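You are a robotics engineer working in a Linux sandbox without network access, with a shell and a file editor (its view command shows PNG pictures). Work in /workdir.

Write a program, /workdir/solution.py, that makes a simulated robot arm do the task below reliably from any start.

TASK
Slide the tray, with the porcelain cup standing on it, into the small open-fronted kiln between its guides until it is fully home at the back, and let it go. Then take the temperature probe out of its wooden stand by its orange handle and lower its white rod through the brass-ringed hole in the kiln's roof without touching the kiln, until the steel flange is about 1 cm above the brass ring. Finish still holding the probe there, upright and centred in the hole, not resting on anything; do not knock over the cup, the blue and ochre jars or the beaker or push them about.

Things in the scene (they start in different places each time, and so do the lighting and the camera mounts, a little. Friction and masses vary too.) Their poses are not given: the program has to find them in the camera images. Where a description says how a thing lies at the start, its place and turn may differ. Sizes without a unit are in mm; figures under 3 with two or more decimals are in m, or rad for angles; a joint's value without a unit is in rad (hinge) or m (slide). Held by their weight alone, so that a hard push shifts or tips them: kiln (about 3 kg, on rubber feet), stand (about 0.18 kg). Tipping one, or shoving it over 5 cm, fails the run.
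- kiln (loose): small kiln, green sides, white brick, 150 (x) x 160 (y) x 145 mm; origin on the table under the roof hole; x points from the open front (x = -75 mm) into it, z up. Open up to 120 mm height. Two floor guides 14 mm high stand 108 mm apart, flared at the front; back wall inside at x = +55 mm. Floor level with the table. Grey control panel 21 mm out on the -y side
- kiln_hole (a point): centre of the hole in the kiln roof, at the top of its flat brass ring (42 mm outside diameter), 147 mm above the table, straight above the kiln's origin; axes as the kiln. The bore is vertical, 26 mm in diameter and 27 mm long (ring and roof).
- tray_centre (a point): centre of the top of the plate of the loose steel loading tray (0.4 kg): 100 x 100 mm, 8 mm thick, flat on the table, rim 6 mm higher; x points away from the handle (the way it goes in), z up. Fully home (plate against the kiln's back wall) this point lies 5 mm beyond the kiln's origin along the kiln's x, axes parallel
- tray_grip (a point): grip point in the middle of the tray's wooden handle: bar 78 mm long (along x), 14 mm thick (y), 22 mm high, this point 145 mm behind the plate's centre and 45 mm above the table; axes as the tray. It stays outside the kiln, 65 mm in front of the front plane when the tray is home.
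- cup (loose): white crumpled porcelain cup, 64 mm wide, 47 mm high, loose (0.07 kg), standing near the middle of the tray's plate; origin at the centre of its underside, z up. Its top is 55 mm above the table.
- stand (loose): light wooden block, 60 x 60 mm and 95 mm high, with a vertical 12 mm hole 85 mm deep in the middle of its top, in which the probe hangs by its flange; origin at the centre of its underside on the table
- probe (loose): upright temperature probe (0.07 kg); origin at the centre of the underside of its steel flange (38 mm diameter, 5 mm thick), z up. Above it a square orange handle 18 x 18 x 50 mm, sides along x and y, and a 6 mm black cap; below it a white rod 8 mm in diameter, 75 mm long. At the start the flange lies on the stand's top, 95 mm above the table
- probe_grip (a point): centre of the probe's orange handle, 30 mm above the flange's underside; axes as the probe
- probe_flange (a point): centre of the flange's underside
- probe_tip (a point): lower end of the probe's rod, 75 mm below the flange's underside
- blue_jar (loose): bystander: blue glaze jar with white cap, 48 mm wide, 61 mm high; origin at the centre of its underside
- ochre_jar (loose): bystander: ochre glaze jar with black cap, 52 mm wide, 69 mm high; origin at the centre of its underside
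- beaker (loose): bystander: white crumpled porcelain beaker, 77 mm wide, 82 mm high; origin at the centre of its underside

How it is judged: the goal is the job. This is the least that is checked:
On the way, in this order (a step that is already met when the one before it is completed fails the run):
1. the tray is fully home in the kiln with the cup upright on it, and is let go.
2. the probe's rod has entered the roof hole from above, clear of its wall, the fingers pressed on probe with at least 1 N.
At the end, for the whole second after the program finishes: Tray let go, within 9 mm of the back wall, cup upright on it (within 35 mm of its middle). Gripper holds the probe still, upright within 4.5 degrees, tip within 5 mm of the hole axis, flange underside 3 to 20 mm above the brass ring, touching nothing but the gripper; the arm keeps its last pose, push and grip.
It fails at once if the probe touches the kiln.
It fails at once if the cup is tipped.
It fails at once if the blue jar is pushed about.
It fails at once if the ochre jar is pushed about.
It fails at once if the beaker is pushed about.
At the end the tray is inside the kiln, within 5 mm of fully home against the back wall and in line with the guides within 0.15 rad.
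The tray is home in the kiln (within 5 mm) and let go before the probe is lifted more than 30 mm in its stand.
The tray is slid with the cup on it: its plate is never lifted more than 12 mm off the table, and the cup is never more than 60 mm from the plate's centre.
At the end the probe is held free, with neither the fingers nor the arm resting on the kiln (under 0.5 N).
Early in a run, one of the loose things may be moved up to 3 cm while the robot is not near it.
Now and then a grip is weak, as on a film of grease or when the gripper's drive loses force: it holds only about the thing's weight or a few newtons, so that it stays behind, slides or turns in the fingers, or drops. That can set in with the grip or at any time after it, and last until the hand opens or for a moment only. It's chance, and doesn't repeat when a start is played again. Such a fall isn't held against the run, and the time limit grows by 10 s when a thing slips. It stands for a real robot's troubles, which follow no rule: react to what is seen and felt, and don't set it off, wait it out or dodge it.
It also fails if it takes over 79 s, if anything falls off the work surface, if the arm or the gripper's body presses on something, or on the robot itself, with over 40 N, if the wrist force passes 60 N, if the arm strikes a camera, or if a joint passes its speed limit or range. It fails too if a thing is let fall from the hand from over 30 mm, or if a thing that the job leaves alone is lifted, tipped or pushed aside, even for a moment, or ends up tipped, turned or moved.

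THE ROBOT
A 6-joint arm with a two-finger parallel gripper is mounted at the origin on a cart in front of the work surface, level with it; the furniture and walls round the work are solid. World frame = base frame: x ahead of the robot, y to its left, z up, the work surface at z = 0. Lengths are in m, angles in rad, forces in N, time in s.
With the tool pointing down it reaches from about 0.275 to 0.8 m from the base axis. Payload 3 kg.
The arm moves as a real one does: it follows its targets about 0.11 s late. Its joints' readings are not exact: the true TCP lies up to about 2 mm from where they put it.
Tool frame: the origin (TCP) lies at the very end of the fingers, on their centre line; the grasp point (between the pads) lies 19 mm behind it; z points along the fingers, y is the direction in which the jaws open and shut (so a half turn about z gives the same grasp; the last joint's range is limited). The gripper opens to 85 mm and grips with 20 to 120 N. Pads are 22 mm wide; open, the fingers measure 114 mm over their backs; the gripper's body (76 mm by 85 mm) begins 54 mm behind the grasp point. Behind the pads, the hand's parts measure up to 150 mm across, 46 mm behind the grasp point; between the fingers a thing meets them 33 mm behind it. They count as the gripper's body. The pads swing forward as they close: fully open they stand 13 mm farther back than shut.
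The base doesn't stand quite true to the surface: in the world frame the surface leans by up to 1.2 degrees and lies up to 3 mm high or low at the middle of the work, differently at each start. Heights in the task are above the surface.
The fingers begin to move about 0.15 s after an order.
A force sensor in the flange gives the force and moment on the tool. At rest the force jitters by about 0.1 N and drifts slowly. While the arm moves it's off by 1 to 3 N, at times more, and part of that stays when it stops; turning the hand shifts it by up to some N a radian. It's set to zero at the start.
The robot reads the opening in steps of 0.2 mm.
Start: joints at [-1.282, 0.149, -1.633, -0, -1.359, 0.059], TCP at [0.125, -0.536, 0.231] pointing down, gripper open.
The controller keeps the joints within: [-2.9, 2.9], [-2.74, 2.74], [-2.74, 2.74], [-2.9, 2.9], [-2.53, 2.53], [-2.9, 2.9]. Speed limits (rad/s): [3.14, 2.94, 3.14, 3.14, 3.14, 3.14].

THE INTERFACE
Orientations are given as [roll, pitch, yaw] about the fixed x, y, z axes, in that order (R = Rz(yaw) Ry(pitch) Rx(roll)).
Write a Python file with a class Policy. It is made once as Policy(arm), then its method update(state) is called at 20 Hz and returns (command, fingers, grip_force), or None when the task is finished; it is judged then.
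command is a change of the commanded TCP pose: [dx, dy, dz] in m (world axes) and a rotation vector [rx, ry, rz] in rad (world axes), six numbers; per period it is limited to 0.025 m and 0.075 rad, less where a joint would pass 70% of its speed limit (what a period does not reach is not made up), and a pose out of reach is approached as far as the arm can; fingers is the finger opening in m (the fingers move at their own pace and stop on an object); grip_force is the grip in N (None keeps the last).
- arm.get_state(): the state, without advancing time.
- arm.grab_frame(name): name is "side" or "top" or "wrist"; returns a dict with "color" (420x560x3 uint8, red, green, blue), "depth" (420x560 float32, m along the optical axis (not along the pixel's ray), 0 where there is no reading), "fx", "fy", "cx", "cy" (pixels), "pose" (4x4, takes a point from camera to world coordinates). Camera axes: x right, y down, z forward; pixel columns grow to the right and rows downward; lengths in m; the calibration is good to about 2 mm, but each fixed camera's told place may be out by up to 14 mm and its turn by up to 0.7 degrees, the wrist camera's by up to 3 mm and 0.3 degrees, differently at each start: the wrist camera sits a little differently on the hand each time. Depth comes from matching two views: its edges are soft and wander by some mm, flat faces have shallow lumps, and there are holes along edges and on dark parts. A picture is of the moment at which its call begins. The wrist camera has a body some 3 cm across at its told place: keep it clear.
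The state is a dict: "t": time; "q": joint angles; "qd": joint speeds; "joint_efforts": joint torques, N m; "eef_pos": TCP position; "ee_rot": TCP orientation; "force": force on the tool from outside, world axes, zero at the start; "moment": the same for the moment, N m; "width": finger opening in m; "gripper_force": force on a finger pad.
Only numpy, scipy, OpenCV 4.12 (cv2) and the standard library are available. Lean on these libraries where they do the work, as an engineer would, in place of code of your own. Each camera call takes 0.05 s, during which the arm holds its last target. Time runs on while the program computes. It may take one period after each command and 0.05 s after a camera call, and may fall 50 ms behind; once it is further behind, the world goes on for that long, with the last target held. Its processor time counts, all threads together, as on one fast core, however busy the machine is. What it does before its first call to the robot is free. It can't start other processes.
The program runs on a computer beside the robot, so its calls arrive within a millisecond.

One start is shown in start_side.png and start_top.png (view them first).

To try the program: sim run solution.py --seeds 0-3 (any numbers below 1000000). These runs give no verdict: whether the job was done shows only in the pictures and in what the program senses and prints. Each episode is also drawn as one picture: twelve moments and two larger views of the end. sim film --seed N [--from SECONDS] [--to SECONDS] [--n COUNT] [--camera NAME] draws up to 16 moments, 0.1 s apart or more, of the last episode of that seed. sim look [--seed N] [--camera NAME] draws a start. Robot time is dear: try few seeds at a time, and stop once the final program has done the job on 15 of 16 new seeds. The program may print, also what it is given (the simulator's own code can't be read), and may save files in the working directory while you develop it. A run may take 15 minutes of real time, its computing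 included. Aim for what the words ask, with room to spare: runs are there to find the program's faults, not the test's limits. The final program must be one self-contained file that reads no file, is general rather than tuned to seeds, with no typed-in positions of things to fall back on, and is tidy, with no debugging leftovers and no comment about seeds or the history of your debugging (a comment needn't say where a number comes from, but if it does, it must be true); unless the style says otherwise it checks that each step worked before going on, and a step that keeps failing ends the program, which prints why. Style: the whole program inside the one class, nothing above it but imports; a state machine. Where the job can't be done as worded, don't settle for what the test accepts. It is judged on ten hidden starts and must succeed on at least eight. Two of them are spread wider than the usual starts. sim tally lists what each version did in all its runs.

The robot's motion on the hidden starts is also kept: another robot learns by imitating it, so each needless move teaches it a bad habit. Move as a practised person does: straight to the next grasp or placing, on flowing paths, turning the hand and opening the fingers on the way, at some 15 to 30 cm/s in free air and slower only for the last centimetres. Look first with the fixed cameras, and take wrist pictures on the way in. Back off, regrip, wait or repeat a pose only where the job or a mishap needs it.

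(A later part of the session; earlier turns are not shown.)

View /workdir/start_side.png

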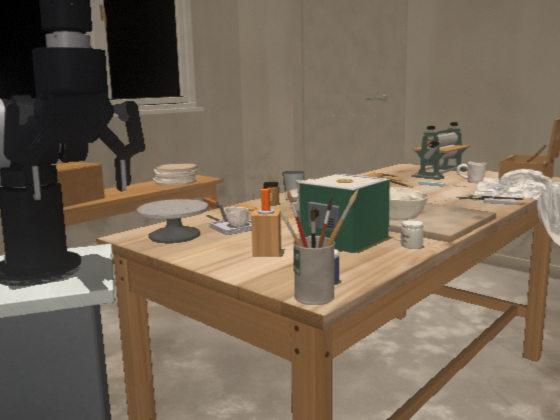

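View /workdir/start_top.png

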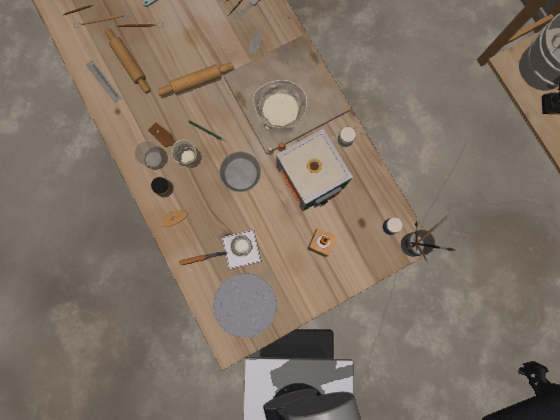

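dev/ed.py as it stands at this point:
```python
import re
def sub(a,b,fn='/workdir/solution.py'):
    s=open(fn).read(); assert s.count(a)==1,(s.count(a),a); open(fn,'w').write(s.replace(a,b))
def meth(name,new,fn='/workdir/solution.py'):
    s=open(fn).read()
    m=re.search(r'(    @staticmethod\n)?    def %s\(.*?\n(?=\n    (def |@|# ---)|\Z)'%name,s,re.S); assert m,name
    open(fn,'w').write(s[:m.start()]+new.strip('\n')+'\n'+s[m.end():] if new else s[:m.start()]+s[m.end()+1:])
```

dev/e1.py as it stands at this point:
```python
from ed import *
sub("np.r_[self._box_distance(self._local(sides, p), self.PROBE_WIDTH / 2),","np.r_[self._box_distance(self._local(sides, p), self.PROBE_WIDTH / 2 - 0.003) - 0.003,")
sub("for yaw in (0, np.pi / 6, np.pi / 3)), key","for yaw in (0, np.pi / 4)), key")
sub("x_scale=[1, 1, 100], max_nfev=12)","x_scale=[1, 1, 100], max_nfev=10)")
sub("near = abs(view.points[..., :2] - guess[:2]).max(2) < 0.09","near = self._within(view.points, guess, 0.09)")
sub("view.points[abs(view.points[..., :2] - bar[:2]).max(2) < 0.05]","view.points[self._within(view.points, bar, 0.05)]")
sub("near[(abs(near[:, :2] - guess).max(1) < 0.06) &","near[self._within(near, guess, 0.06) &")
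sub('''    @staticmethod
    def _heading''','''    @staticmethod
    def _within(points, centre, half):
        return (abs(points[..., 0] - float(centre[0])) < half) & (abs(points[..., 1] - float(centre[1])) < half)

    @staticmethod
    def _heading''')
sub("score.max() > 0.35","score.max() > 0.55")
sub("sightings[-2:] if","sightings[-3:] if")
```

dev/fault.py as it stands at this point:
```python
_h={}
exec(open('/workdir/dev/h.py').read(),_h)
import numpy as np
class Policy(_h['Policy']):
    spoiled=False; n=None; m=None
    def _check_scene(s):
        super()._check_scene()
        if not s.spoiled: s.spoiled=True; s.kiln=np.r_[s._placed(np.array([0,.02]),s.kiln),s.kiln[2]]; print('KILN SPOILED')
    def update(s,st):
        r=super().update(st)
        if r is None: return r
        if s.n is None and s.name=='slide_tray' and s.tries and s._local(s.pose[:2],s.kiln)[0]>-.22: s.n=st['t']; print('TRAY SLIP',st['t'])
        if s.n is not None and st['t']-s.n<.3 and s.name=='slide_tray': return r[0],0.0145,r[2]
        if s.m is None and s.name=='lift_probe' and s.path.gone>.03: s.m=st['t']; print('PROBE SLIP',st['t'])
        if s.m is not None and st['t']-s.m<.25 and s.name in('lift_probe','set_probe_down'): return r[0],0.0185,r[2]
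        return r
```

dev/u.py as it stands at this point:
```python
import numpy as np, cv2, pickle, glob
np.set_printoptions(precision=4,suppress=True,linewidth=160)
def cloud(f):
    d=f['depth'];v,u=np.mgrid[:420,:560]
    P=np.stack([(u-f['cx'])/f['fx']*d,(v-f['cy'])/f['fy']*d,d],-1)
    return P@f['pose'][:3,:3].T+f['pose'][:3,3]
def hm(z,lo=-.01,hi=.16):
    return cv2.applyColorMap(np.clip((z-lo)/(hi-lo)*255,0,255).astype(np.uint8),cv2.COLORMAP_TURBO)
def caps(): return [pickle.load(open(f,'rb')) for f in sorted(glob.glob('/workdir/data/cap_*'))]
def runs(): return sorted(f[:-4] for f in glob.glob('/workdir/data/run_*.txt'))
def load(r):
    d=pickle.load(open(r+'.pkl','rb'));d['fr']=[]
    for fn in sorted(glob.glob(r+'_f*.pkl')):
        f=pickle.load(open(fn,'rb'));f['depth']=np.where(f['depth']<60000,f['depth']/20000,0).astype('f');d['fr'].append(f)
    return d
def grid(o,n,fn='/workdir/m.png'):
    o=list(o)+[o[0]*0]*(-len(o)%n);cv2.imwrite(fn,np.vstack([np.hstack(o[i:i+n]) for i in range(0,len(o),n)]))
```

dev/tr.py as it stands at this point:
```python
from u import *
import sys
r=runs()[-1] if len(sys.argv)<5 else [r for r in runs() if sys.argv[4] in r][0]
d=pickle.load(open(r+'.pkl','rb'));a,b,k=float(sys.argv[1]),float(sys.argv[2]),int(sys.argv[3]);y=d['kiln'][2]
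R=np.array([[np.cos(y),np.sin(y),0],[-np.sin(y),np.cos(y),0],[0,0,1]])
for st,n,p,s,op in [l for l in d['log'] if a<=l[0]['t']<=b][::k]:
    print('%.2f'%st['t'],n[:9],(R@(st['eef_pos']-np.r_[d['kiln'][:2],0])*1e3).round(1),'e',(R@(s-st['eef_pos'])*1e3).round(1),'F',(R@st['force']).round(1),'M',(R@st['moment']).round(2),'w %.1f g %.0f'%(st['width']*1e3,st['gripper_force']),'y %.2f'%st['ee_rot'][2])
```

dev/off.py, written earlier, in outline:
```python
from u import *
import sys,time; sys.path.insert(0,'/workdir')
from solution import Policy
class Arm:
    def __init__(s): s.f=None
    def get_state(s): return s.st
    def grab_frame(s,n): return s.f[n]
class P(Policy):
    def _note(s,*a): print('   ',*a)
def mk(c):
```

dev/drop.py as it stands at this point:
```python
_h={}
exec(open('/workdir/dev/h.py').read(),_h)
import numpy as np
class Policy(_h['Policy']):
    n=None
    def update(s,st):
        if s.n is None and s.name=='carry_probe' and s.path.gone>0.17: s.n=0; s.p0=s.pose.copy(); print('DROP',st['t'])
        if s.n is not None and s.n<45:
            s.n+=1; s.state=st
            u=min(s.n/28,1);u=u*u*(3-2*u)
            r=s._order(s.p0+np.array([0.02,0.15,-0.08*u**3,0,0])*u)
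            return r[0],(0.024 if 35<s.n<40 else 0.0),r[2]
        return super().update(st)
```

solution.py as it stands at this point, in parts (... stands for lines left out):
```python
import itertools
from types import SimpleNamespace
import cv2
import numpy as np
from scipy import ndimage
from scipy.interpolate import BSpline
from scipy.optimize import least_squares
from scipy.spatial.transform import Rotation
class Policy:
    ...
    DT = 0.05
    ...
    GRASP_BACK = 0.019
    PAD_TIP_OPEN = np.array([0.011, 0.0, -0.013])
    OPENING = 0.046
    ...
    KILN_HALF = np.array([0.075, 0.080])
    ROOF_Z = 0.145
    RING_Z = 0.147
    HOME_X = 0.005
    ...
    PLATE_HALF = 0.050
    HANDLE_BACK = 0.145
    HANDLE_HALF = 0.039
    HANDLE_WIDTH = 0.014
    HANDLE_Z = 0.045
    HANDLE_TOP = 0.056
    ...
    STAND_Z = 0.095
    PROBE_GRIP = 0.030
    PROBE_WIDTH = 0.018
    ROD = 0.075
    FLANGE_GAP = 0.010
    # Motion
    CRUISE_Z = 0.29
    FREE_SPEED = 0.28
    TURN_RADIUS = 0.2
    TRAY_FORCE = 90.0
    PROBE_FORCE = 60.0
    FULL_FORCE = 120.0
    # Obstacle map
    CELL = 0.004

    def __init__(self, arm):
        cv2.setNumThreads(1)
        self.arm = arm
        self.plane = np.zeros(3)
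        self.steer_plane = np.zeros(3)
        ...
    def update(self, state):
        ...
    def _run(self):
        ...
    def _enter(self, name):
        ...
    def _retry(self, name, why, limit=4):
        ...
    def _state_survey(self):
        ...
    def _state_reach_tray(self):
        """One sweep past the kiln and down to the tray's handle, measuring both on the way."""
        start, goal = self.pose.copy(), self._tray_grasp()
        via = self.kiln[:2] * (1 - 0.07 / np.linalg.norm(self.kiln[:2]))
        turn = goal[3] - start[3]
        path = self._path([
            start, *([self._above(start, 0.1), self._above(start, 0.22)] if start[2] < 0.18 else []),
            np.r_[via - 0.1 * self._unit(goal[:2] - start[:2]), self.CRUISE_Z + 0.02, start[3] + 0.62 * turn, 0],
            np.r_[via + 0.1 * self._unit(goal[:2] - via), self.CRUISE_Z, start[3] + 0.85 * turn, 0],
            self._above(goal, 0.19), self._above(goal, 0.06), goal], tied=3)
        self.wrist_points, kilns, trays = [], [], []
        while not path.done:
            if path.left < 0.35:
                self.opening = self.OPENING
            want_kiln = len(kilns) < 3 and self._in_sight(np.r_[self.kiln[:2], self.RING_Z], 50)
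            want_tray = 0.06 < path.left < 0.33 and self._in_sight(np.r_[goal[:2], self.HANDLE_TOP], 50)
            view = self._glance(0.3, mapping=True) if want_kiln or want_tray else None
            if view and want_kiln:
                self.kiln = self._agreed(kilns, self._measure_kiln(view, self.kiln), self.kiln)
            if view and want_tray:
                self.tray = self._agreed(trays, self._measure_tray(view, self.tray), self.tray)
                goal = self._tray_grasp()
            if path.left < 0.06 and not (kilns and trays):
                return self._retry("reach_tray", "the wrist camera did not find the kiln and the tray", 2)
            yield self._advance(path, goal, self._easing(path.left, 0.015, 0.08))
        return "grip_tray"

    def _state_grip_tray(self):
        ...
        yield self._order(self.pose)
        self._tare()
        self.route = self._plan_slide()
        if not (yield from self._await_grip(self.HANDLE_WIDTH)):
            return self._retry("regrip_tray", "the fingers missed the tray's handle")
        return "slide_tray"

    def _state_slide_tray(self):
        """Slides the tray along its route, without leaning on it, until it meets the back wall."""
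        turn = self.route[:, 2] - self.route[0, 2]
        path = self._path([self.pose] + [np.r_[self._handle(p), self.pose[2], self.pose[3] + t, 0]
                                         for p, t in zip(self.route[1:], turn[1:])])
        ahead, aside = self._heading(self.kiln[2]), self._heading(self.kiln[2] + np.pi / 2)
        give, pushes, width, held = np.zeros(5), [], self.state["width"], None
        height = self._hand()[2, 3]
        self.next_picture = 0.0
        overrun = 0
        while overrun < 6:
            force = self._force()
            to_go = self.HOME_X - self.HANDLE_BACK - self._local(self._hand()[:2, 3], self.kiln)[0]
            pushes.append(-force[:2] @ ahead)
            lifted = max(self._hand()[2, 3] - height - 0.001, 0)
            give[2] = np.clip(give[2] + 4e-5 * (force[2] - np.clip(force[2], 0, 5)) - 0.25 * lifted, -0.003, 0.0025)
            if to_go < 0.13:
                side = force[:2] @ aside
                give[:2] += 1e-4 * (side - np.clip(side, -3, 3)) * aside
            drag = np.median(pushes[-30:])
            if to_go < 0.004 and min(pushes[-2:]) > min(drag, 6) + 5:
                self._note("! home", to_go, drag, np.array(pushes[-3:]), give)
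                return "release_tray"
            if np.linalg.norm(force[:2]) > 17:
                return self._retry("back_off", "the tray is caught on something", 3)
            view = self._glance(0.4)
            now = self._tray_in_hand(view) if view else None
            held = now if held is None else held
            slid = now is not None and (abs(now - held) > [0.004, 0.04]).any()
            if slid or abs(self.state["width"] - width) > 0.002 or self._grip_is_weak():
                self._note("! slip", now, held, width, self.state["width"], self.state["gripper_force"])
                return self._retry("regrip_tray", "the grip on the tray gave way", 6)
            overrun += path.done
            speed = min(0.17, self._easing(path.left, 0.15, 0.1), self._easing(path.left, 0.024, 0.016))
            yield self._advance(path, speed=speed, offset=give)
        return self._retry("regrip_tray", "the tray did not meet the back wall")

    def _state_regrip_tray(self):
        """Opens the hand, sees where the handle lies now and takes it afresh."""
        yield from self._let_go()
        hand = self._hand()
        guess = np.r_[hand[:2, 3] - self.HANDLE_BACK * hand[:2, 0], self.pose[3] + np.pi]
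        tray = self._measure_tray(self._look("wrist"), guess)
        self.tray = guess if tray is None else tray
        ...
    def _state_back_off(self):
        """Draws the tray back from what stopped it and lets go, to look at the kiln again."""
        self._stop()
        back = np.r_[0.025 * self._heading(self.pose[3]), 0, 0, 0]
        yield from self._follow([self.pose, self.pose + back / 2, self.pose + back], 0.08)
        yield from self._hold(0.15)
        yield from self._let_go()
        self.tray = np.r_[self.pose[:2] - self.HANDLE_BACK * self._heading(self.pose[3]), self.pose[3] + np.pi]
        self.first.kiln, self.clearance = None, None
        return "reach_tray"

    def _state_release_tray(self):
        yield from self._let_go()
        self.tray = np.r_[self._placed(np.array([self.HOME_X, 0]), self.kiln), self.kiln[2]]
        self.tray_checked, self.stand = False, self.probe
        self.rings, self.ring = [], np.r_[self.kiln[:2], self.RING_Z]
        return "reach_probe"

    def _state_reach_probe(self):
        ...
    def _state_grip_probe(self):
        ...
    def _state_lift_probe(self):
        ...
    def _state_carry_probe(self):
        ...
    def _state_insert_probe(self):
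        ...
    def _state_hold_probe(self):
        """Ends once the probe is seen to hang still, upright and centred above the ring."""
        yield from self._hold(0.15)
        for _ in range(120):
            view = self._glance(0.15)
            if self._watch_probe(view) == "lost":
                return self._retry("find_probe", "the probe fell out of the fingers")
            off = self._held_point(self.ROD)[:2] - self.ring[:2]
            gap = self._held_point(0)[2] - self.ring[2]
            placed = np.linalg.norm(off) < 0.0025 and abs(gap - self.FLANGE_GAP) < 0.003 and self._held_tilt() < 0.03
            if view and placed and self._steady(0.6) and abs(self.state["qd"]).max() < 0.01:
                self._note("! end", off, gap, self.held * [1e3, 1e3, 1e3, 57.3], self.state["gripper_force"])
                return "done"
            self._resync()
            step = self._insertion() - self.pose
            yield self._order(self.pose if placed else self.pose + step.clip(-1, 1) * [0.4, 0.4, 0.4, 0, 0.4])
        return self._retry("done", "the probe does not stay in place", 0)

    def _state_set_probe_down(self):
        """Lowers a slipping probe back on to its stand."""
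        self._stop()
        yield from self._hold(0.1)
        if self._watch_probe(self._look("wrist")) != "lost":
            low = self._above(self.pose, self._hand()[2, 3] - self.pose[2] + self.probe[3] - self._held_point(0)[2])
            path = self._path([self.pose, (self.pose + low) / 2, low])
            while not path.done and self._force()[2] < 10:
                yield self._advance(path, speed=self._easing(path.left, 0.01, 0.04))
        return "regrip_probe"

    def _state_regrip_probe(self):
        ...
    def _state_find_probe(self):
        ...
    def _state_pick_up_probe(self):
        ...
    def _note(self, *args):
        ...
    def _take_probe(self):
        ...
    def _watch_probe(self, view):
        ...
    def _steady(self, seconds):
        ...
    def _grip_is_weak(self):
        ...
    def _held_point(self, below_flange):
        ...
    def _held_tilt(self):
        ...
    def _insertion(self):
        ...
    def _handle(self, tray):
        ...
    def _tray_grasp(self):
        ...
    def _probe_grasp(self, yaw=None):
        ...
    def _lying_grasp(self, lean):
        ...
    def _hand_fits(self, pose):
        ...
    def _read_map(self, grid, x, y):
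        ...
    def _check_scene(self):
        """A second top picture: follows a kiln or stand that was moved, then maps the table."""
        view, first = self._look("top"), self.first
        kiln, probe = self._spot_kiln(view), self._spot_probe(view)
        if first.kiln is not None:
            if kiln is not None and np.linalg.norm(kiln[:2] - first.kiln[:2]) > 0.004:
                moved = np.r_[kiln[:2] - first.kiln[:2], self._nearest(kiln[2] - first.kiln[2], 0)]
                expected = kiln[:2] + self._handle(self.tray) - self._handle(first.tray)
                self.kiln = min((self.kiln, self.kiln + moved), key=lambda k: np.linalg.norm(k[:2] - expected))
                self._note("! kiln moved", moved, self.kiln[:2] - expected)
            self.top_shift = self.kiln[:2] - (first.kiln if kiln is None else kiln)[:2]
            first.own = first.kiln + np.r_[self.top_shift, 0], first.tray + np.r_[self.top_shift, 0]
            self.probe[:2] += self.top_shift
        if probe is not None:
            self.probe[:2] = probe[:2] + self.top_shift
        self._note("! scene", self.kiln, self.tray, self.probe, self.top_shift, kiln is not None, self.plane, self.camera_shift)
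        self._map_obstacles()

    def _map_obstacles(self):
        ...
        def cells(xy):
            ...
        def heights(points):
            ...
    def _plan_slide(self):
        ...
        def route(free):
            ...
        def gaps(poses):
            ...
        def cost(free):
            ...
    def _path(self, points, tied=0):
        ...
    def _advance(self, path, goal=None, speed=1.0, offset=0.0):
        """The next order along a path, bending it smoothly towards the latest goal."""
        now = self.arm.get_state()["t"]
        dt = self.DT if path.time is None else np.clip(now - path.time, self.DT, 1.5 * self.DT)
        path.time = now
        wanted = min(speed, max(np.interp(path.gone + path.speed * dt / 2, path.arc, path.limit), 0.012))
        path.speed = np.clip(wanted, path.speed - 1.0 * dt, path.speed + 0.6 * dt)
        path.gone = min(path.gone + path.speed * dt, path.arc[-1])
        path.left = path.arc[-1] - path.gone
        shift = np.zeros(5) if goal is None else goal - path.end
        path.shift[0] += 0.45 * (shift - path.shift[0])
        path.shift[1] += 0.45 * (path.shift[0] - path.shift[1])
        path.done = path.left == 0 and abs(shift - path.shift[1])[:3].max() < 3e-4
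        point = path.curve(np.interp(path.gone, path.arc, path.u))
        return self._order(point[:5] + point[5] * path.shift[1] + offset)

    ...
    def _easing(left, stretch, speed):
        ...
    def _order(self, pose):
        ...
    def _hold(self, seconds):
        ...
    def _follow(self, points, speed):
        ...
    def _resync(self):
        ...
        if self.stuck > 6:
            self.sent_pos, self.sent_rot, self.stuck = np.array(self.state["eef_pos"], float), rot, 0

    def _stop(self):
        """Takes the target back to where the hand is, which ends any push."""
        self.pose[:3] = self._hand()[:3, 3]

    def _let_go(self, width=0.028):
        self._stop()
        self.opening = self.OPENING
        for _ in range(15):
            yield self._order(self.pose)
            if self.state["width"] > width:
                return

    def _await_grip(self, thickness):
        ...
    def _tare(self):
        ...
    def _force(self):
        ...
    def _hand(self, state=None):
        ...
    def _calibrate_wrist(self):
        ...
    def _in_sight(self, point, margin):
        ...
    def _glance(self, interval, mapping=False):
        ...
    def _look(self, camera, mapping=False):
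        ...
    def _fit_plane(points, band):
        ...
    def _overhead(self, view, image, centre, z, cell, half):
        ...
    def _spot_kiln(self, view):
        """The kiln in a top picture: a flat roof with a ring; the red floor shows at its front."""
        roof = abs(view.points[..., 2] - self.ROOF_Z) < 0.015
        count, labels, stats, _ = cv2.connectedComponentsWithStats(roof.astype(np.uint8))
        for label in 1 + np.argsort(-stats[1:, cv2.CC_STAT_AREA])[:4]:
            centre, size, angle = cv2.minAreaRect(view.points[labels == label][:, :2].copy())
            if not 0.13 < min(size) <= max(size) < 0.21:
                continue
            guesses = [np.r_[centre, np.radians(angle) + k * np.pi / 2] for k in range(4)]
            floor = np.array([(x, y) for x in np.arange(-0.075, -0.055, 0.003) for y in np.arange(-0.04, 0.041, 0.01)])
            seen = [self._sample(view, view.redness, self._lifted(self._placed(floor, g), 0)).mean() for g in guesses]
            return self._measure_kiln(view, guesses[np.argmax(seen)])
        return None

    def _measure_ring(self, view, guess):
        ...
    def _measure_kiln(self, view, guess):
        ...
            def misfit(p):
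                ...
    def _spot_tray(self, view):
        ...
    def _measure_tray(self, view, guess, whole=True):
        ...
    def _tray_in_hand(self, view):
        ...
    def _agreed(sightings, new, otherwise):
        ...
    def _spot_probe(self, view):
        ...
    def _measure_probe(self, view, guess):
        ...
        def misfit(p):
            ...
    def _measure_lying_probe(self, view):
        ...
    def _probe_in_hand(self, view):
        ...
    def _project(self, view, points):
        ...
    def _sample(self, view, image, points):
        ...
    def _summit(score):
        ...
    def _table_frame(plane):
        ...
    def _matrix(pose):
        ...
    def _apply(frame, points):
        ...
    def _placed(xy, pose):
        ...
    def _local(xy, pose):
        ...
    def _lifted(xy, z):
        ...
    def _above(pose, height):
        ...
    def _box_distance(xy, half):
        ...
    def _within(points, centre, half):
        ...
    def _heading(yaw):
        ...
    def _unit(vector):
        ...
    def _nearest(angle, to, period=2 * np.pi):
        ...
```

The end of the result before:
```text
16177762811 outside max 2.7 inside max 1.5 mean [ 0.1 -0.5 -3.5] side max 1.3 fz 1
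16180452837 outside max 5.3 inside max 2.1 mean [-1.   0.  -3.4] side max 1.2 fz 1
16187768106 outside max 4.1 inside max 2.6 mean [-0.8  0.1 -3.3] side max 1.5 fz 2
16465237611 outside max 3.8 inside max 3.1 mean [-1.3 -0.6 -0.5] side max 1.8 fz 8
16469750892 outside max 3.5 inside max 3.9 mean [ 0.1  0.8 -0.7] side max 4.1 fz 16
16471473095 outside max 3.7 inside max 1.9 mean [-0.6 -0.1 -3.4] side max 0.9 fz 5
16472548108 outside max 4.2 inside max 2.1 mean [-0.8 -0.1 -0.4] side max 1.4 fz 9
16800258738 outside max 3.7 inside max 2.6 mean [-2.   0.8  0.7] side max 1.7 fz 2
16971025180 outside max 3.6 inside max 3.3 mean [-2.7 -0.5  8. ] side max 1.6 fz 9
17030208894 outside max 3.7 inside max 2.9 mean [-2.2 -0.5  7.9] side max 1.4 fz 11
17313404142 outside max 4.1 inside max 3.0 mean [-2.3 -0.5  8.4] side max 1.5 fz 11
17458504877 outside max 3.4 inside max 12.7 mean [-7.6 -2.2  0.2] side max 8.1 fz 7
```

```bash
cd /workdir/dev; cat > e1.py <<'E'
from ed import *
meth('_state_slide_tray','''
    def _state_slide_tray(self):
        """Slides the tray along its route, leaning on it only lightly, until it meets the back wall."""
        turns = self.route[:, 2] - self.route[0, 2]
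        path = self._path([self.pose] + [np.r_[self._handle(tray), self.pose[2], self.pose[3] + turn, 0]
                                         for tray, turn in zip(self.route[1:], turns[1:])])
        ahead, aside = self._heading(self.kiln[2]), self._heading(self.kiln[2] + np.pi / 2)
        width, height = self.state["width"], self._hand()[2, 3]
        give, held, resisted, overrun = np.zeros(5), None, 0, 0
        self.next_picture = 0.0
        while overrun < 6:
            force, hand = self._force(), self._hand()[:3, 3]
            to_go = self.HOME_X - self.HANDLE_BACK - self._local(hand[:2], self.kiln)[0]
            blocked = -force[:2] @ ahead > self.STOP_FORCE + 0.15 * max(force[2], 0)
            if blocked and to_go < 0.004:
                self._note("! home", to_go, force, give)
                return "release_tray"
            resisted = resisted + 1 if blocked or np.linalg.norm(force[:2]) > self.STOP_FORCE + 3 else 0
            if resisted >= 2:
                return self._retry("back_off", "the tray is caught on something", 3)

            view = self._glance(0.4)
            now = self._tray_in_hand(view) if view else None
            held = now if held is None else held
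            slid = now is not None and (abs(now - held) > [0.004, 0.04]).any()
            if slid or abs(self.state["width"] - width) > 0.002 or self._grip_is_weak():
                self._note("! slip", now, held, width, self.state["width"], self.state["gripper_force"])
                return self._retry("regrip_tray", "the grip on the tray gave way", 6)

            # Yield to the table and the guides, and never lift the tray.
            lifted, side = max(hand[2] - height - 0.001, 0), force[:2] @ aside
            give[2] = np.clip(give[2] + 4e-5 * (force[2] - np.clip(force[2], 0, 5)) - 0.25 * lifted, -0.003, 0.003)
            if to_go < 0.13:
                give[:2] += 1.5e-4 * (side - np.clip(side, -2.5, 2.5)) * aside
            overrun += path.done
            speed = min(0.17, self._easing(path.left, 0.15, 0.1), self._easing(path.left, 0.022, 0.018))
            yield self._advance(path, speed=speed, offset=give)
        return self._retry("regrip_tray", "the tray did not meet the back wall")
''')
sub("    FULL_FORCE = 120.0\n","    FULL_FORCE = 120.0\n    STOP_FORCE = 6.5\n")
sub("    def _let_go(self, width=0.028):\n        self._stop()\n","    def _let_go(self, width=0.028):\n")
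sub('''    def _state_release_tray(self):
''','''    def _state_release_tray(self):
        self._stop()
''')
sub('''        self._stop()
        yield from self._hold(0.1)
        if self._watch''','''        yield from self._hold(0.15)
        if self._watch''')
sub('''        return "regrip_probe"

    def _state_regrip_probe''','''            if not path.done:
                self._stop()
        return "regrip_probe"

    def _state_regrip_probe''')
meth('_measure_kiln','''
    def _measure_kiln(self, view, guess, least_support=36):
        """The kiln's place from its ring, and its turn from its outline if enough of that shows."""
        ring = self._measure_ring(view, guess[:2])
        if ring is None:
            return None
        kiln = np.r_[ring[:2], guess[2]]
        eye = self._local(view.pose[:2, 3], kiln)
        rim, normals, heights = [], [], []
        for normal in np.array([(1, 0), (-1, 0), (0, 1), (0, -1)]):
            face_shows = eye @ normal > self.KILN_HALF @ abs(normal)
            if face_shows and normal[0] < 0:
                continue
            for along in np.linspace(-0.9, 0.9, 19):
                rim.append((normal + along * normal[::-1]) * self.KILN_HALF)
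                normals.append(normal)
                heights.append(ring[2] - self.RING_Z + (0 if face_shows else self.ROOF_Z))
        rim, normals, heights = np.array(rim), np.array(normals), np.array(heights)
        for reach in (0.012, 0.006):
            scan = self._placed(rim[:, None] + np.linspace(-reach, reach, 33)[:, None] * normals[:, None], kiln)
            profile = self._sample(view, view.warmth, self._lifted(scan, heights[:, None]))
            rise = np.nan_to_num(ndimage.gaussian_filter1d(profile.clip(None, 0.05), 1.5, axis=1, order=1))
            sharp = rise.max(1) > 0.012
            edge, normal = scan[np.arange(len(scan)), rise.argmax(1)][sharp], normals[sharp]

            def misfit(p):
                gaps = (self._local(edge, p) * normal).sum(1) - abs(normal) @ self.KILN_HALF - p[3]
                return np.r_[gaps, p[:2] - ring[:2], p[3]]

            fit = least_squares(misfit, np.r_[kiln, 0], loss="cauchy", f_scale=0.001, x_scale=[1, 1, 10, 1], max_nfev=8)
            kiln[2] = fit.x[2]
        self._note("kiln", kiln, (abs(fit.fun) < 0.0015).sum())
        return kiln if (abs(fit.fun) < 0.0015).sum() >= least_support else np.r_[ring[:2], guess[2]]
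''')
sub("self._measure_kiln(view, guesses[np.argmax(seen)])","self._measure_kiln(view, guesses[np.argmax(seen)], 18)")
sub("want_kiln = len(kilns) < 3 and self._in_sight","want_kiln = path.left > 0.15 and self._in_sight")
sub('''                moved = np.r_[kiln[:2] - first.kiln[:2], self._nearest(kiln[2] - first.kiln[2], 0)]
''','''                # The wrist camera saw it before or after the move; the tray's sightings tell which.
                moved = np.r_[kiln[:2] - first.kiln[:2], self._nearest(kiln[2] - first.kiln[2], 0)]
''')
E
python3 e1.py; sed -i 's/u=min(s.n\/28,1)/u=min(s.n\/30,1)/; s/\[0.02,0.15,-0.08\*u\*\*3,0,0\]/[0.05,0.27,-0.155*u**4,0,0]/' drop.py; cd ..; sim run dev/drop.py --seeds 10; sim run dev/fault.py --seeds 12;  sim run dev/h.py --seeds 11
```

```text
seed 10: ran (21.17 s, 0.17 s of it while the program computed)
  peaks (forces smoothed over 0.04 s; joint_speed as a share of its limit): {'wrist_N': 18.02, 'joint_speed': 0.46}
  printed:
    DROP 14.275
    data/run_17652594182 end 19.675 hold_probe
    5.42 ! kiln moved [ 0.0067 -0.0198  0.0055] [0.0012 0.0044]
    5.42 ! scene [ 0.6592 -0.1379  5.1252] [ 0.4718  0.0418 -1.5248] [ 0.4249 -0.1044  0.      0.095 ] [ 0.0009 -0.0044] True [-0.0186  0.0079 -0.    ] [0.0046 0.0022 0.0014]
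    5.53 ! plan [-0.2398 -0.0996 -0.3668] 5 0.0115 0.052
    9.28 ! home -0.0030565481772004965 [-5.1229 12.0241  9.8753] [0.    0.    0.003 0.    0.   ]
    9.88 ! tray (array([0.0076, 0.0013]), np.float64(-0.0018546524525353547))
    12.38 ! probe [ 0.4239 -0.1083 -0.7908  0.0946] 4
    12.82 ! held [ 0.223   0.1523 12.0313  0.2088]
    16.52 ! probe slipped [-0.498   0.1919 42.3257  0.7769] 60.959014892578125
    18.12 ! gate [-0.0008  0.0044  0.013 ] 0.15000000000000002 4
    19.68 ! end [ 0.0002 -0.0007] 0.010795407263458234 [-0.4817  0.033  42.6187  0.6313] 118.63308548927307
    lift 0.0 Fz max 14
    min g {'hold_probe': 119, 'lift_probe': 58, 'slide_tray': 88, 'carry_probe': 59, 'insert_probe': 119}
seed 10 drawn, picture: /workdir/pics/film_28_10.png
1 run
seed 12: ran (29.61 s, 0.16 s of it while the program computed)
  peaks (forces smoothed over 0.04 s; joint_speed as a share of its limit): {'wrist_N': 16.0, 'joint_speed': 0.28}
  printed:
    KILN SPOILED
    8.1 s: the tray is caught on something; trying again.
    TRAY SLIP 14.3917
    14.6 s: the grip on the tray gave way; trying again.
    PROBE SLIP 21.2417
    21.5 s: the grip on the probe gave way; trying again.
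    data/run_17785202391 end 28.0417 hold_probe
    5.39 ! kiln moved [-0.013   0.0093 -0.0034] [0.0004 0.0041]
    5.39 ! scene [ 0.6732 -0.0152  5.1353] [ 0.4711  0.0517 -1.6095] [ 0.4738 -0.1284  0.      0.095 ] [-0.0007 -0.009 ] True [ 0.008  -0.0095 -0.0003] [0.0019 0.0005 0.0045]
    5.49 ! plan [-0.144  -0.1768 -0.4616] 11 0.0062 -0.0128
    13.24 ! scene [ 0.6743 -0.0196  5.1353] [0.6199 0.101  5.2403] [ 0.4738 -0.1284  0.      0.095 ] [-0.0007 -0.009 ] True [ 0.0089 -0.0097 -0.0002] [0.0019 0.0005 0.0045]
    13.34 ! plan [-0.1324 -0.0001  0.105 ] 6 0.0113 0.0112
    14.59 ! slip None [-0.144   0.0586] 0.012461999999999999 0.014508 0.0
    17.14 ! home -0.001487638122172119 [-3.759   7.3969  5.9468] [ 0.     0.    -0.001  0.     0.   ]
    17.74 ! tray (array([0.0066, 0.0013]), np.float64(0.003771646402109141))
    20.49 ! probe [ 0.474  -0.1326 -0.2948  0.0945] 4
    20.94 ! held [ 0.0101  0.2063 11.8475  0.009 ]
    23.74 ! held [-0.1057  0.2262 11.1194 -0.2381]
    26.49 ! gate [ 0.0024 -0.0011  0.0348] 0.0 4
    28.04 ! end [0.0002 0.0003] 0.01081985473998981 [-0.0604  0.2541 11.146  -0.1357] 58.512423634529114
    lift 0.8 Fz max 16
    min g {'carry_probe': 58, 'insert_probe': 59, 'lift_probe': 58, 'slide_tray': 88, 'hold_probe': 59}
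seed 12 drawn, picture: /workdir/pics/film_29_12.png
1 run
seed 11: ran (19.27 s, 0.12 s of it while the program computed)
  peaks (forces smoothed over 0.04 s; joint_speed as a share of its limit): {'wrist_N': 14.04, 'joint_speed': 0.46}
  printed:
    data/run_17887097687 end 17.7667 hold_probe
    5.82 ! kiln moved [-0.0083  0.0253  0.0088] [-0.0008  0.0052]
    5.82 ! scene [ 0.6733 -0.0243  5.097 ] [ 0.4775  0.2156 -1.8387] [ 0.4887 -0.1279  0.      0.095 ] [0.0171 0.0032] True [ 0.0077 -0.0086 -0.0013] [ 0.005  -0.0006  0.0022]
    5.92 ! plan [-0.2958 -0.0915 -0.6525] 8 0.0092 0.0024
    9.77 ! home -0.002346638148983393 [-3.6524  9.9925  4.6219] [ 0.      0.     -0.0028  0.      0.    ]
    10.37 ! tray (array([0.0096, 0.0001]), np.float64(-0.0015443472310936457))
    13.07 ! probe [ 0.4873 -0.13    0.3549  0.093 ] 4
    13.52 ! held [ 0.137   0.0088 12.4607  0.2913]
    16.22 ! gate [ 0.0028 -0.0001  0.0357] 0.0 4
    17.77 ! end [0.0001 0.0005] 0.010723541074660031 [ 0.2489 -0.0226 12.5399  0.4935] 58.637884855270386
    lift 0.0 Fz max 15
    min g {'hold_probe': 59, 'lift_probe': 58, 'insert_probe': 59, 'carry_probe': 59, 'slide_tray': 88}
seed 11 drawn, picture: /workdir/pics/film_30_11.png
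1 run
```

```bash
cd /workdir/dev; cat > e1.py <<'E'
from ed import *
sub('''                self.kiln = self._agreed(kilns, self._measure_kiln(view, self.kiln), self.kiln)
''','''                self.kiln = self._agreed(kilns, self._measure_kiln(view, self.kiln), self.kiln)
                probe = None if want_tray else self._measure_probe(view, self.probe)
                if probe is not None:
                    self.probe[2] = probe[2]
''')
sub('''        path.shift[0] += 0.45 * (shift - path.shift[0])
''','''        most = self.DT * np.array([0.12, 0.12, 0.12, 0.7, 0.7])
        path.shift[0] += np.clip(0.45 * (shift - path.shift[0]), -most, most)
''')
sub("path.done = path.left == 0 and abs(shift - path.shift[1])[:3].max() < 3e-4","path.done = path.left == 0 and (abs(shift - path.shift[1]) < [5e-4, 5e-4, 5e-4, 0.01, 0.01]).all()")
sub("            self.probe[:2] += self.top_shift\n","            self.probe[:2] += self.top_shift\n")
E
python3 e1.py; sed -i 's/\[0.05,0.27,-0.155\*u\*\*4,0,0\]/[0.06,0.27,-0.185*u**4,0,0.9*u**3]/; s/(0.024 if 35<s.n<40 else 0.0)/(0.045 if 35<s.n<44 else 0.0)/; s/s.n<45/s.n<54/' drop.py; cd ..; sim run dev/drop.py --seeds 10
```

```text
seed 10: ran (33.02 s, 0.12 s of it while the program computed)
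  peaks (forces smoothed over 0.04 s; joint_speed as a share of its limit): {'wrist_N': 17.06, 'joint_speed': 0.59}
  printed:
    DROP 14.2667
    17.0 s: the probe fell out of the fingers; trying again.
    data/run_18049271297 end 31.5167 hold_probe
    5.37 ! kiln moved [ 0.0067 -0.0199  0.0051] [0.0008 0.0043]
    5.37 ! scene [ 0.6592 -0.1379  5.1259] [ 0.4715  0.042  -1.5294] [ 0.4249 -0.1074  0.9212  0.095 ] [ 0.0008 -0.0043] True [-0.0186  0.008  -0.0001] [0.0046 0.0022 0.0014]
    5.47 ! plan [-0.2401 -0.0996 -0.3722] 5 0.0115 0.0519
    9.17 ! home -0.002785802043137303 [-3.1033  7.3633  9.4561] [0.    0.    0.003 0.    0.   ]
    9.77 ! tray (array([0.0074, 0.0015]), np.float64(-0.0007505053821583729))
    12.37 ! probe [ 0.4245 -0.1083  0.7862  0.0945] 4
    12.82 ! held [-0.0807  0.1833 11.8685 -0.1234]
    19.52 ! lying [0.5482 0.198  0.4687] [0.0477 0.0187] 0.022235954 [np.int64(0), np.int64(121)]
    22.37 ! lying [0.5462 0.1953 0.4666] [0.0469 0.0183] 0.02322422 [np.int64(0), np.int64(200)]
    22.67 ! lying [0.546  0.195  0.4738] [0.0473 0.0182] 0.02339739 [np.int64(0), np.int64(239)]
    22.97 ! lying [0.5458 0.1948 0.4802] [0.0474 0.0182] 0.02343202 [np.int64(0), np.int64(430)]
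    24.47 ! held [29.9543  0.3259  7.1444 66.5756]
    30.07 ! gate [0.0009 0.0026 0.0262] 0.0 0
    31.52 ! end [-0.0001 -0.0003] 0.01041527685224769 [29.996   0.3591  7.0793 66.62  ] 62.592304944992065
    lift 0.0 Fz max 16
    min g {'carry_probe': 59, 'lift_probe': 59, 'hold_probe': 63, 'insert_probe': 63, 'slide_tray': 88}
seed 10 drawn, picture: /workdir/pics/film_31_10.png
1 run
```

View /workdir/pics/film_31_10.png

```bash
cd /workdir/dev; cat > sp.py <<'E'
from u import *
import sys
o=[]
for r in [r for r in runs() if any(k in r for k in sys.argv[1:])]:
    L=pickle.load(open(r+'.pkl','rb'))['log'];t=np.array([l[0]['t'] for l in L]);p=np.array([l[0]['eef_pos'] for l in L]);y=np.unwrap([l[0]['ee_rot'][2] for l in L])
    v=np.linalg.norm(np.diff(p,axis=0),axis=1)/np.diff(t);w=np.diff(y)/np.diff(t);im=np.full((450,1800,3),255,'uint8')
    for g in (0,.1,.2,.3): cv2.line(im,(0,int(380-g*1000)),(1800,int(380-g*1000)),(200,200,200))
    for s,c,tt in ((v,(200,0,0),t[1:]),(w*.1,(0,0,200),t[1:]),(p[:,2],(0,150,0),t)): cv2.polylines(im,[np.c_[tt*95,380-s*1000].astype(int)],False,c,2)
    for a,b in zip(L,L[1:]):
        if a[1]!=b[1]: cv2.putText(im,'|'+b[1][:8],(int(b[0]['t']*95),440-15*(hash(b[1])%3)),0,.45,(0,0,0))
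    o.append(im)
grid(o,1)
E
python3 sp.py 17887097687 18049271297; python3 tr.py 7.5 9.8 2 17887097687
```

View /workdir/m.png

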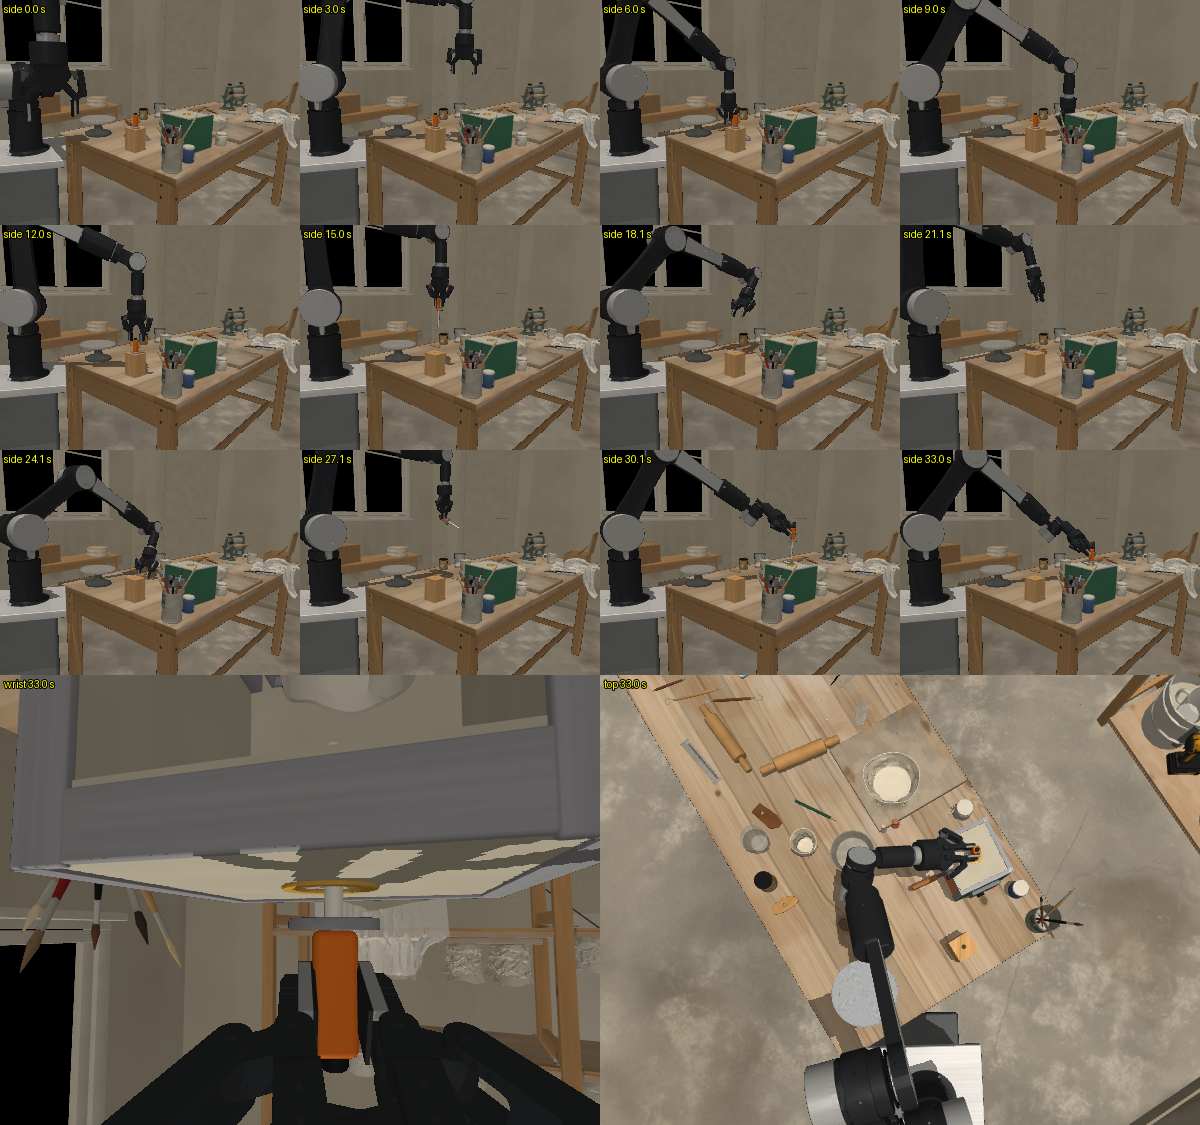

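```text
7.52 slide_tra [-319.   -45.5   24.3] e [21.3  0.8  4.8] F [-5.2 -0.6  4.9] M [ 0.15  0.1  -0.08] w 12.3 g 88 y 2.04
7.62 slide_tra [-306.5  -46.8   24.5] e [24.5  8.2  4.7] F [-5.1  0.3  4.9] M [0.25 0.14 0.01] w 12.3 g 88 y 2.10
7.72 slide_tra [-290.8  -45.7   24.8] e [21.2 15.8  4.6] F [-4.5 -0.   3.8] M [ 0.14  0.14 -0.01] w 12.3 g 88 y 2.12
7.82 slide_tra [-276.4  -37.7   26.6] e [17.5 16.4  2.7] F [-2.6  1.3 -4.4] M [-0.05  0.68  0.03] w 12.3 g 88 y 2.11
7.97 slide_tra [-262.5  -26.1   28.1] e [10.9 10.6  0.9] F [-3.2  1.1 -4.5] M [-0.1   0.64 -0.04] w 12.3 g 88 y 2.08
8.07 slide_tra [-255.   -19.5   28.5] e [10.9  9.4  0.2] F [-2.2  0.5 -4.4] M [-0.06  0.64 -0.01] w 12.3 g 88 y 2.05
8.17 slide_tra [-247.6  -13.2   28.6] e [11.5  8.  -0.2] F [-2.2  1.5 -4.3] M [-0.04  0.67 -0.01] w 12.3 g 88 y 2.02
8.32 slide_tra [-236.8   -6.1   28.5] e [12.2  5.  -0.4] F [-2.4  1.1 -4.5] M [-0.    0.69  0.  ] w 12.3 g 88 y 1.99
8.42 slide_tra [-229.3   -3.    28.5] e [14.5  2.9 -0.7] F [-2.6  0.9 -4.4] M [-0.03  0.7  -0.02] w 12.3 g 88 y 1.97
8.52 slide_tra [-219.5   -0.7   28.4] e [14.7  0.6 -0.9] F [-2.2  0.9 -4.8] M [-0.05  0.68 -0.06] w 12.3 g 88 y 1.96
8.62 slide_tra [-209.3   -0.3   28. ] e [17.   0.2 -0.8] F [-2.7  1.  -4.1] M [ 0.    0.66 -0.01] w 12.3 g 88 y 1.95
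8.77 slide_tra [-196.6   -0.4   27.8] e [14.4  0.3 -0.9] F [-3.4  1.4 -4.4] M [-0.02  0.73 -0.02] w 12.3 g 88 y 1.95
8.87 slide_tra [-186.9   -0.2   27.8] e [14.6  0.1 -1.1] F [-2.2  1.3 -3.9] M [-0.01  0.66 -0.01] w 12.3 g 88 y 1.96
8.97 slide_tra [-176.6   -0.1   27.5] e [14.4  0.  -1.2] F [-3.1  1.  -4.6] M [-0.03  0.67 -0.03] w 12.3 g 88 y 1.96
9.12 slide_tra [-162.9   -0.    27.2] e [12.5 -0.1 -1. ] F [-2.4  0.1 -2. ] M [-0.11  0.54 -0.03] w 12.3 g 88 y 1.95
9.22 slide_tra [-154.6    0.    27.2] e [ 9.9 -0.1 -1.1] F [-2.3  1.5 -1.1] M [-0.08  0.48 -0.02] w 12.3 g 88 y 1.96
9.32 slide_tra [-146.8    0.1   27. ] e [ 4.2 -0.2 -1.1] F [-3.   1.3 -0.2] M [-0.09  0.33 -0.04] w 12.3 g 88 y 1.96
9.42 slide_tra [-143.     0.1   26.9] e [ 2.7 -0.3 -0.9] F [-3.5  1.   1.7] M [-0.13  0.28 -0.04] w 12.3 g 89 y 1.95
9.57 slide_tra [-140.9    0.1   26.8] e [ 2.3 -0.2 -0.9] F [-3.8  0.8  1.6] M [-0.1   0.32 -0.04] w 12.3 g 89 y 1.96
9.67 slide_tra [-139.3    0.1   26.8] e [ 2.6 -0.2 -0.8] F [-4.1  1.6  2.5] M [-0.1   0.29 -0.03] w 12.3 g 89 y 1.96
9.77 release_t [-138.     0.2   26.8] e [-0. -0.  0.] F [-11.9   2.2   5.4] M [ 0.03  1.53 -0.1 ] w 12.3 g 89 y 1.96
```

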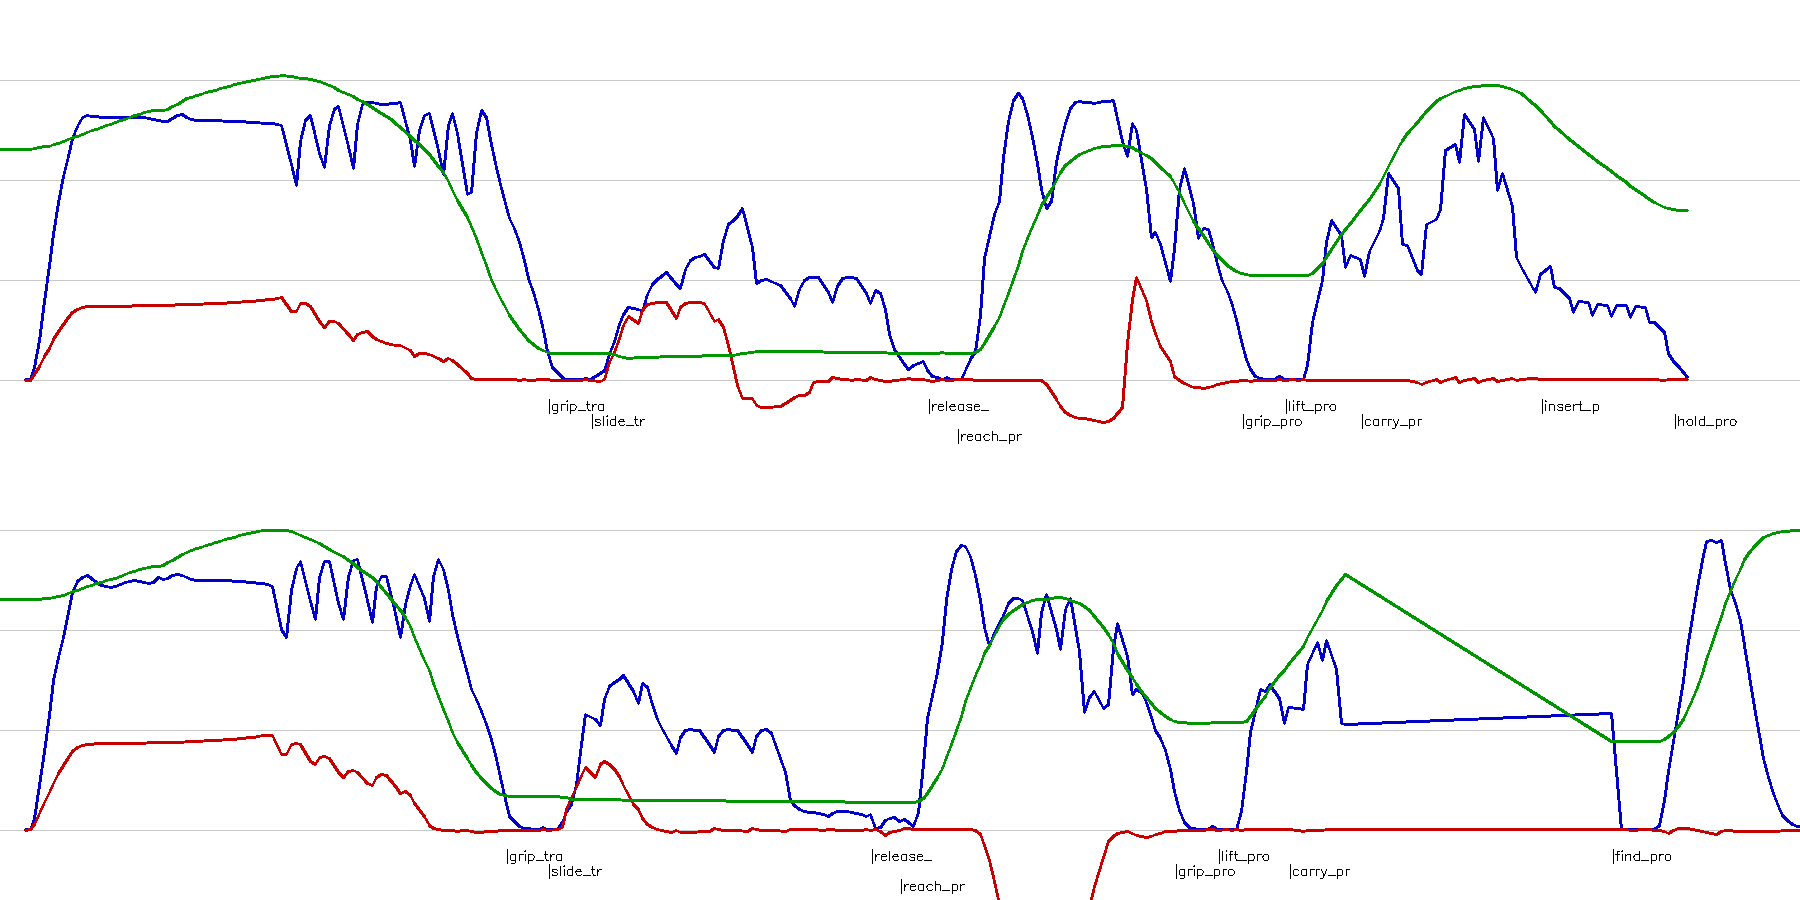

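```bash
cd /workdir/dev; cat > lift.py <<'E'
from off import *
P._note=lambda *a:None
def plate(p,v):
    g=np.r_[v.hand[:2,3],np.arctan2(*-v.hand[1::-1,0])];Q=v.points[(v.warmth>.1)&(abs(v.points[...,2]-.056)<.012)];l=p._local(Q[:,:2],g)
    k=(abs(l[:,1])<.003)&(abs(l[:,0])<.03);a,b=np.polyfit(l[k,0],Q[k,2],1);return b-.056,a
for r in runs()[-int(sys.argv[1]):]:
    d=load(r);X=np.array([plate(p,v) for p,v in views(d,lambda f:f['n']=='wrist' and f['name']=='slide_tray')]);X-=X[0]
    print(r[-11:],'grip',(X[:,0]*1e3).round().astype(int),'centre',((X[:,0]+.145*X[:,1])*1e3).round().astype(int))
E
python3 lift.py 16
```

```text
16177762811 grip [ 0 -2  0  1  6  4  3  2] centre [0 2 0 1 4 2 0 1]
16180452837 grip [ 0 -2  0  1  2  4  3  2  2] centre [0 0 0 0 0 2 1 0 1]
16187768106 grip [ 0 -1  0  0  0  0  7  3  1] centre [ 0  0 -1  0 -1  0  4  1 -1]
16465237611 grip [ 0 -4 -3 -2 -2  0  1  0 -1] centre [0 3 2 2 1 1 1 1 1]
16469750892 grip [ 0 -4 -3 -2  1  0 -1 -1 -1] centre [0 3 2 2 2 1 1 1 0]
16471473095 grip [ 0 -3 -2 -2 -2 -1  1  0 -1 -1 -1] centre [0 2 2 1 2 1 2 2 1 1 2]
16472548108 grip [ 0 -4 -3 -2  0  1  1  0  0] centre [0 2 2 2 0 0 0 0 0]
16800258738 grip [ 0 -5 -5 -5 -3 -1 -1 -1 -1] centre [0 3 3 3 2 0 0 0 0]
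16971025180 grip [ 0 -2 -2 -1 -1 -1 -1 -1 -2] centre [0 1 1 1 1 1 1 1 1]
17030208894 grip [ 0 -3 -2 -2 -1 -1 -1 -1] centre [0 1 1 1 1 1 1 1]
17313404142 grip [ 0 -3 -2 -1 -1 -1 -1 -1 -1] centre [0 2 2 2 2 2 2 1 1]
17458504877 grip [0 0 0 0 0 0 1 0 0 0 0 0 0] centre [ 0 -1 -1 -1 -1 -1 -1 -1 -2 -2 -1 -1 -1]
17652594182 grip [ 0 -3 -2 -2 -1 -1 -1 -1 -1] centre [0 1 1 1 2 1 2 2 1]
17785202391 grip [ 0 -1 -2 -3 -2 -1  0 -2 -1  1  2  1  0] centre [0 1 2 2 2 2 0 2 1 1 0 1 1]
17887097687 grip [ 0 -5 -4 -3 -2  0 -1 -2 -3] centre [0 3 2 1 0 3 1 0 0]
18049271297 grip [ 0 -3 -2 -2 -1 -1 -1 -1 -1] centre [0 1 1 1 2 2 2 2 1]
```

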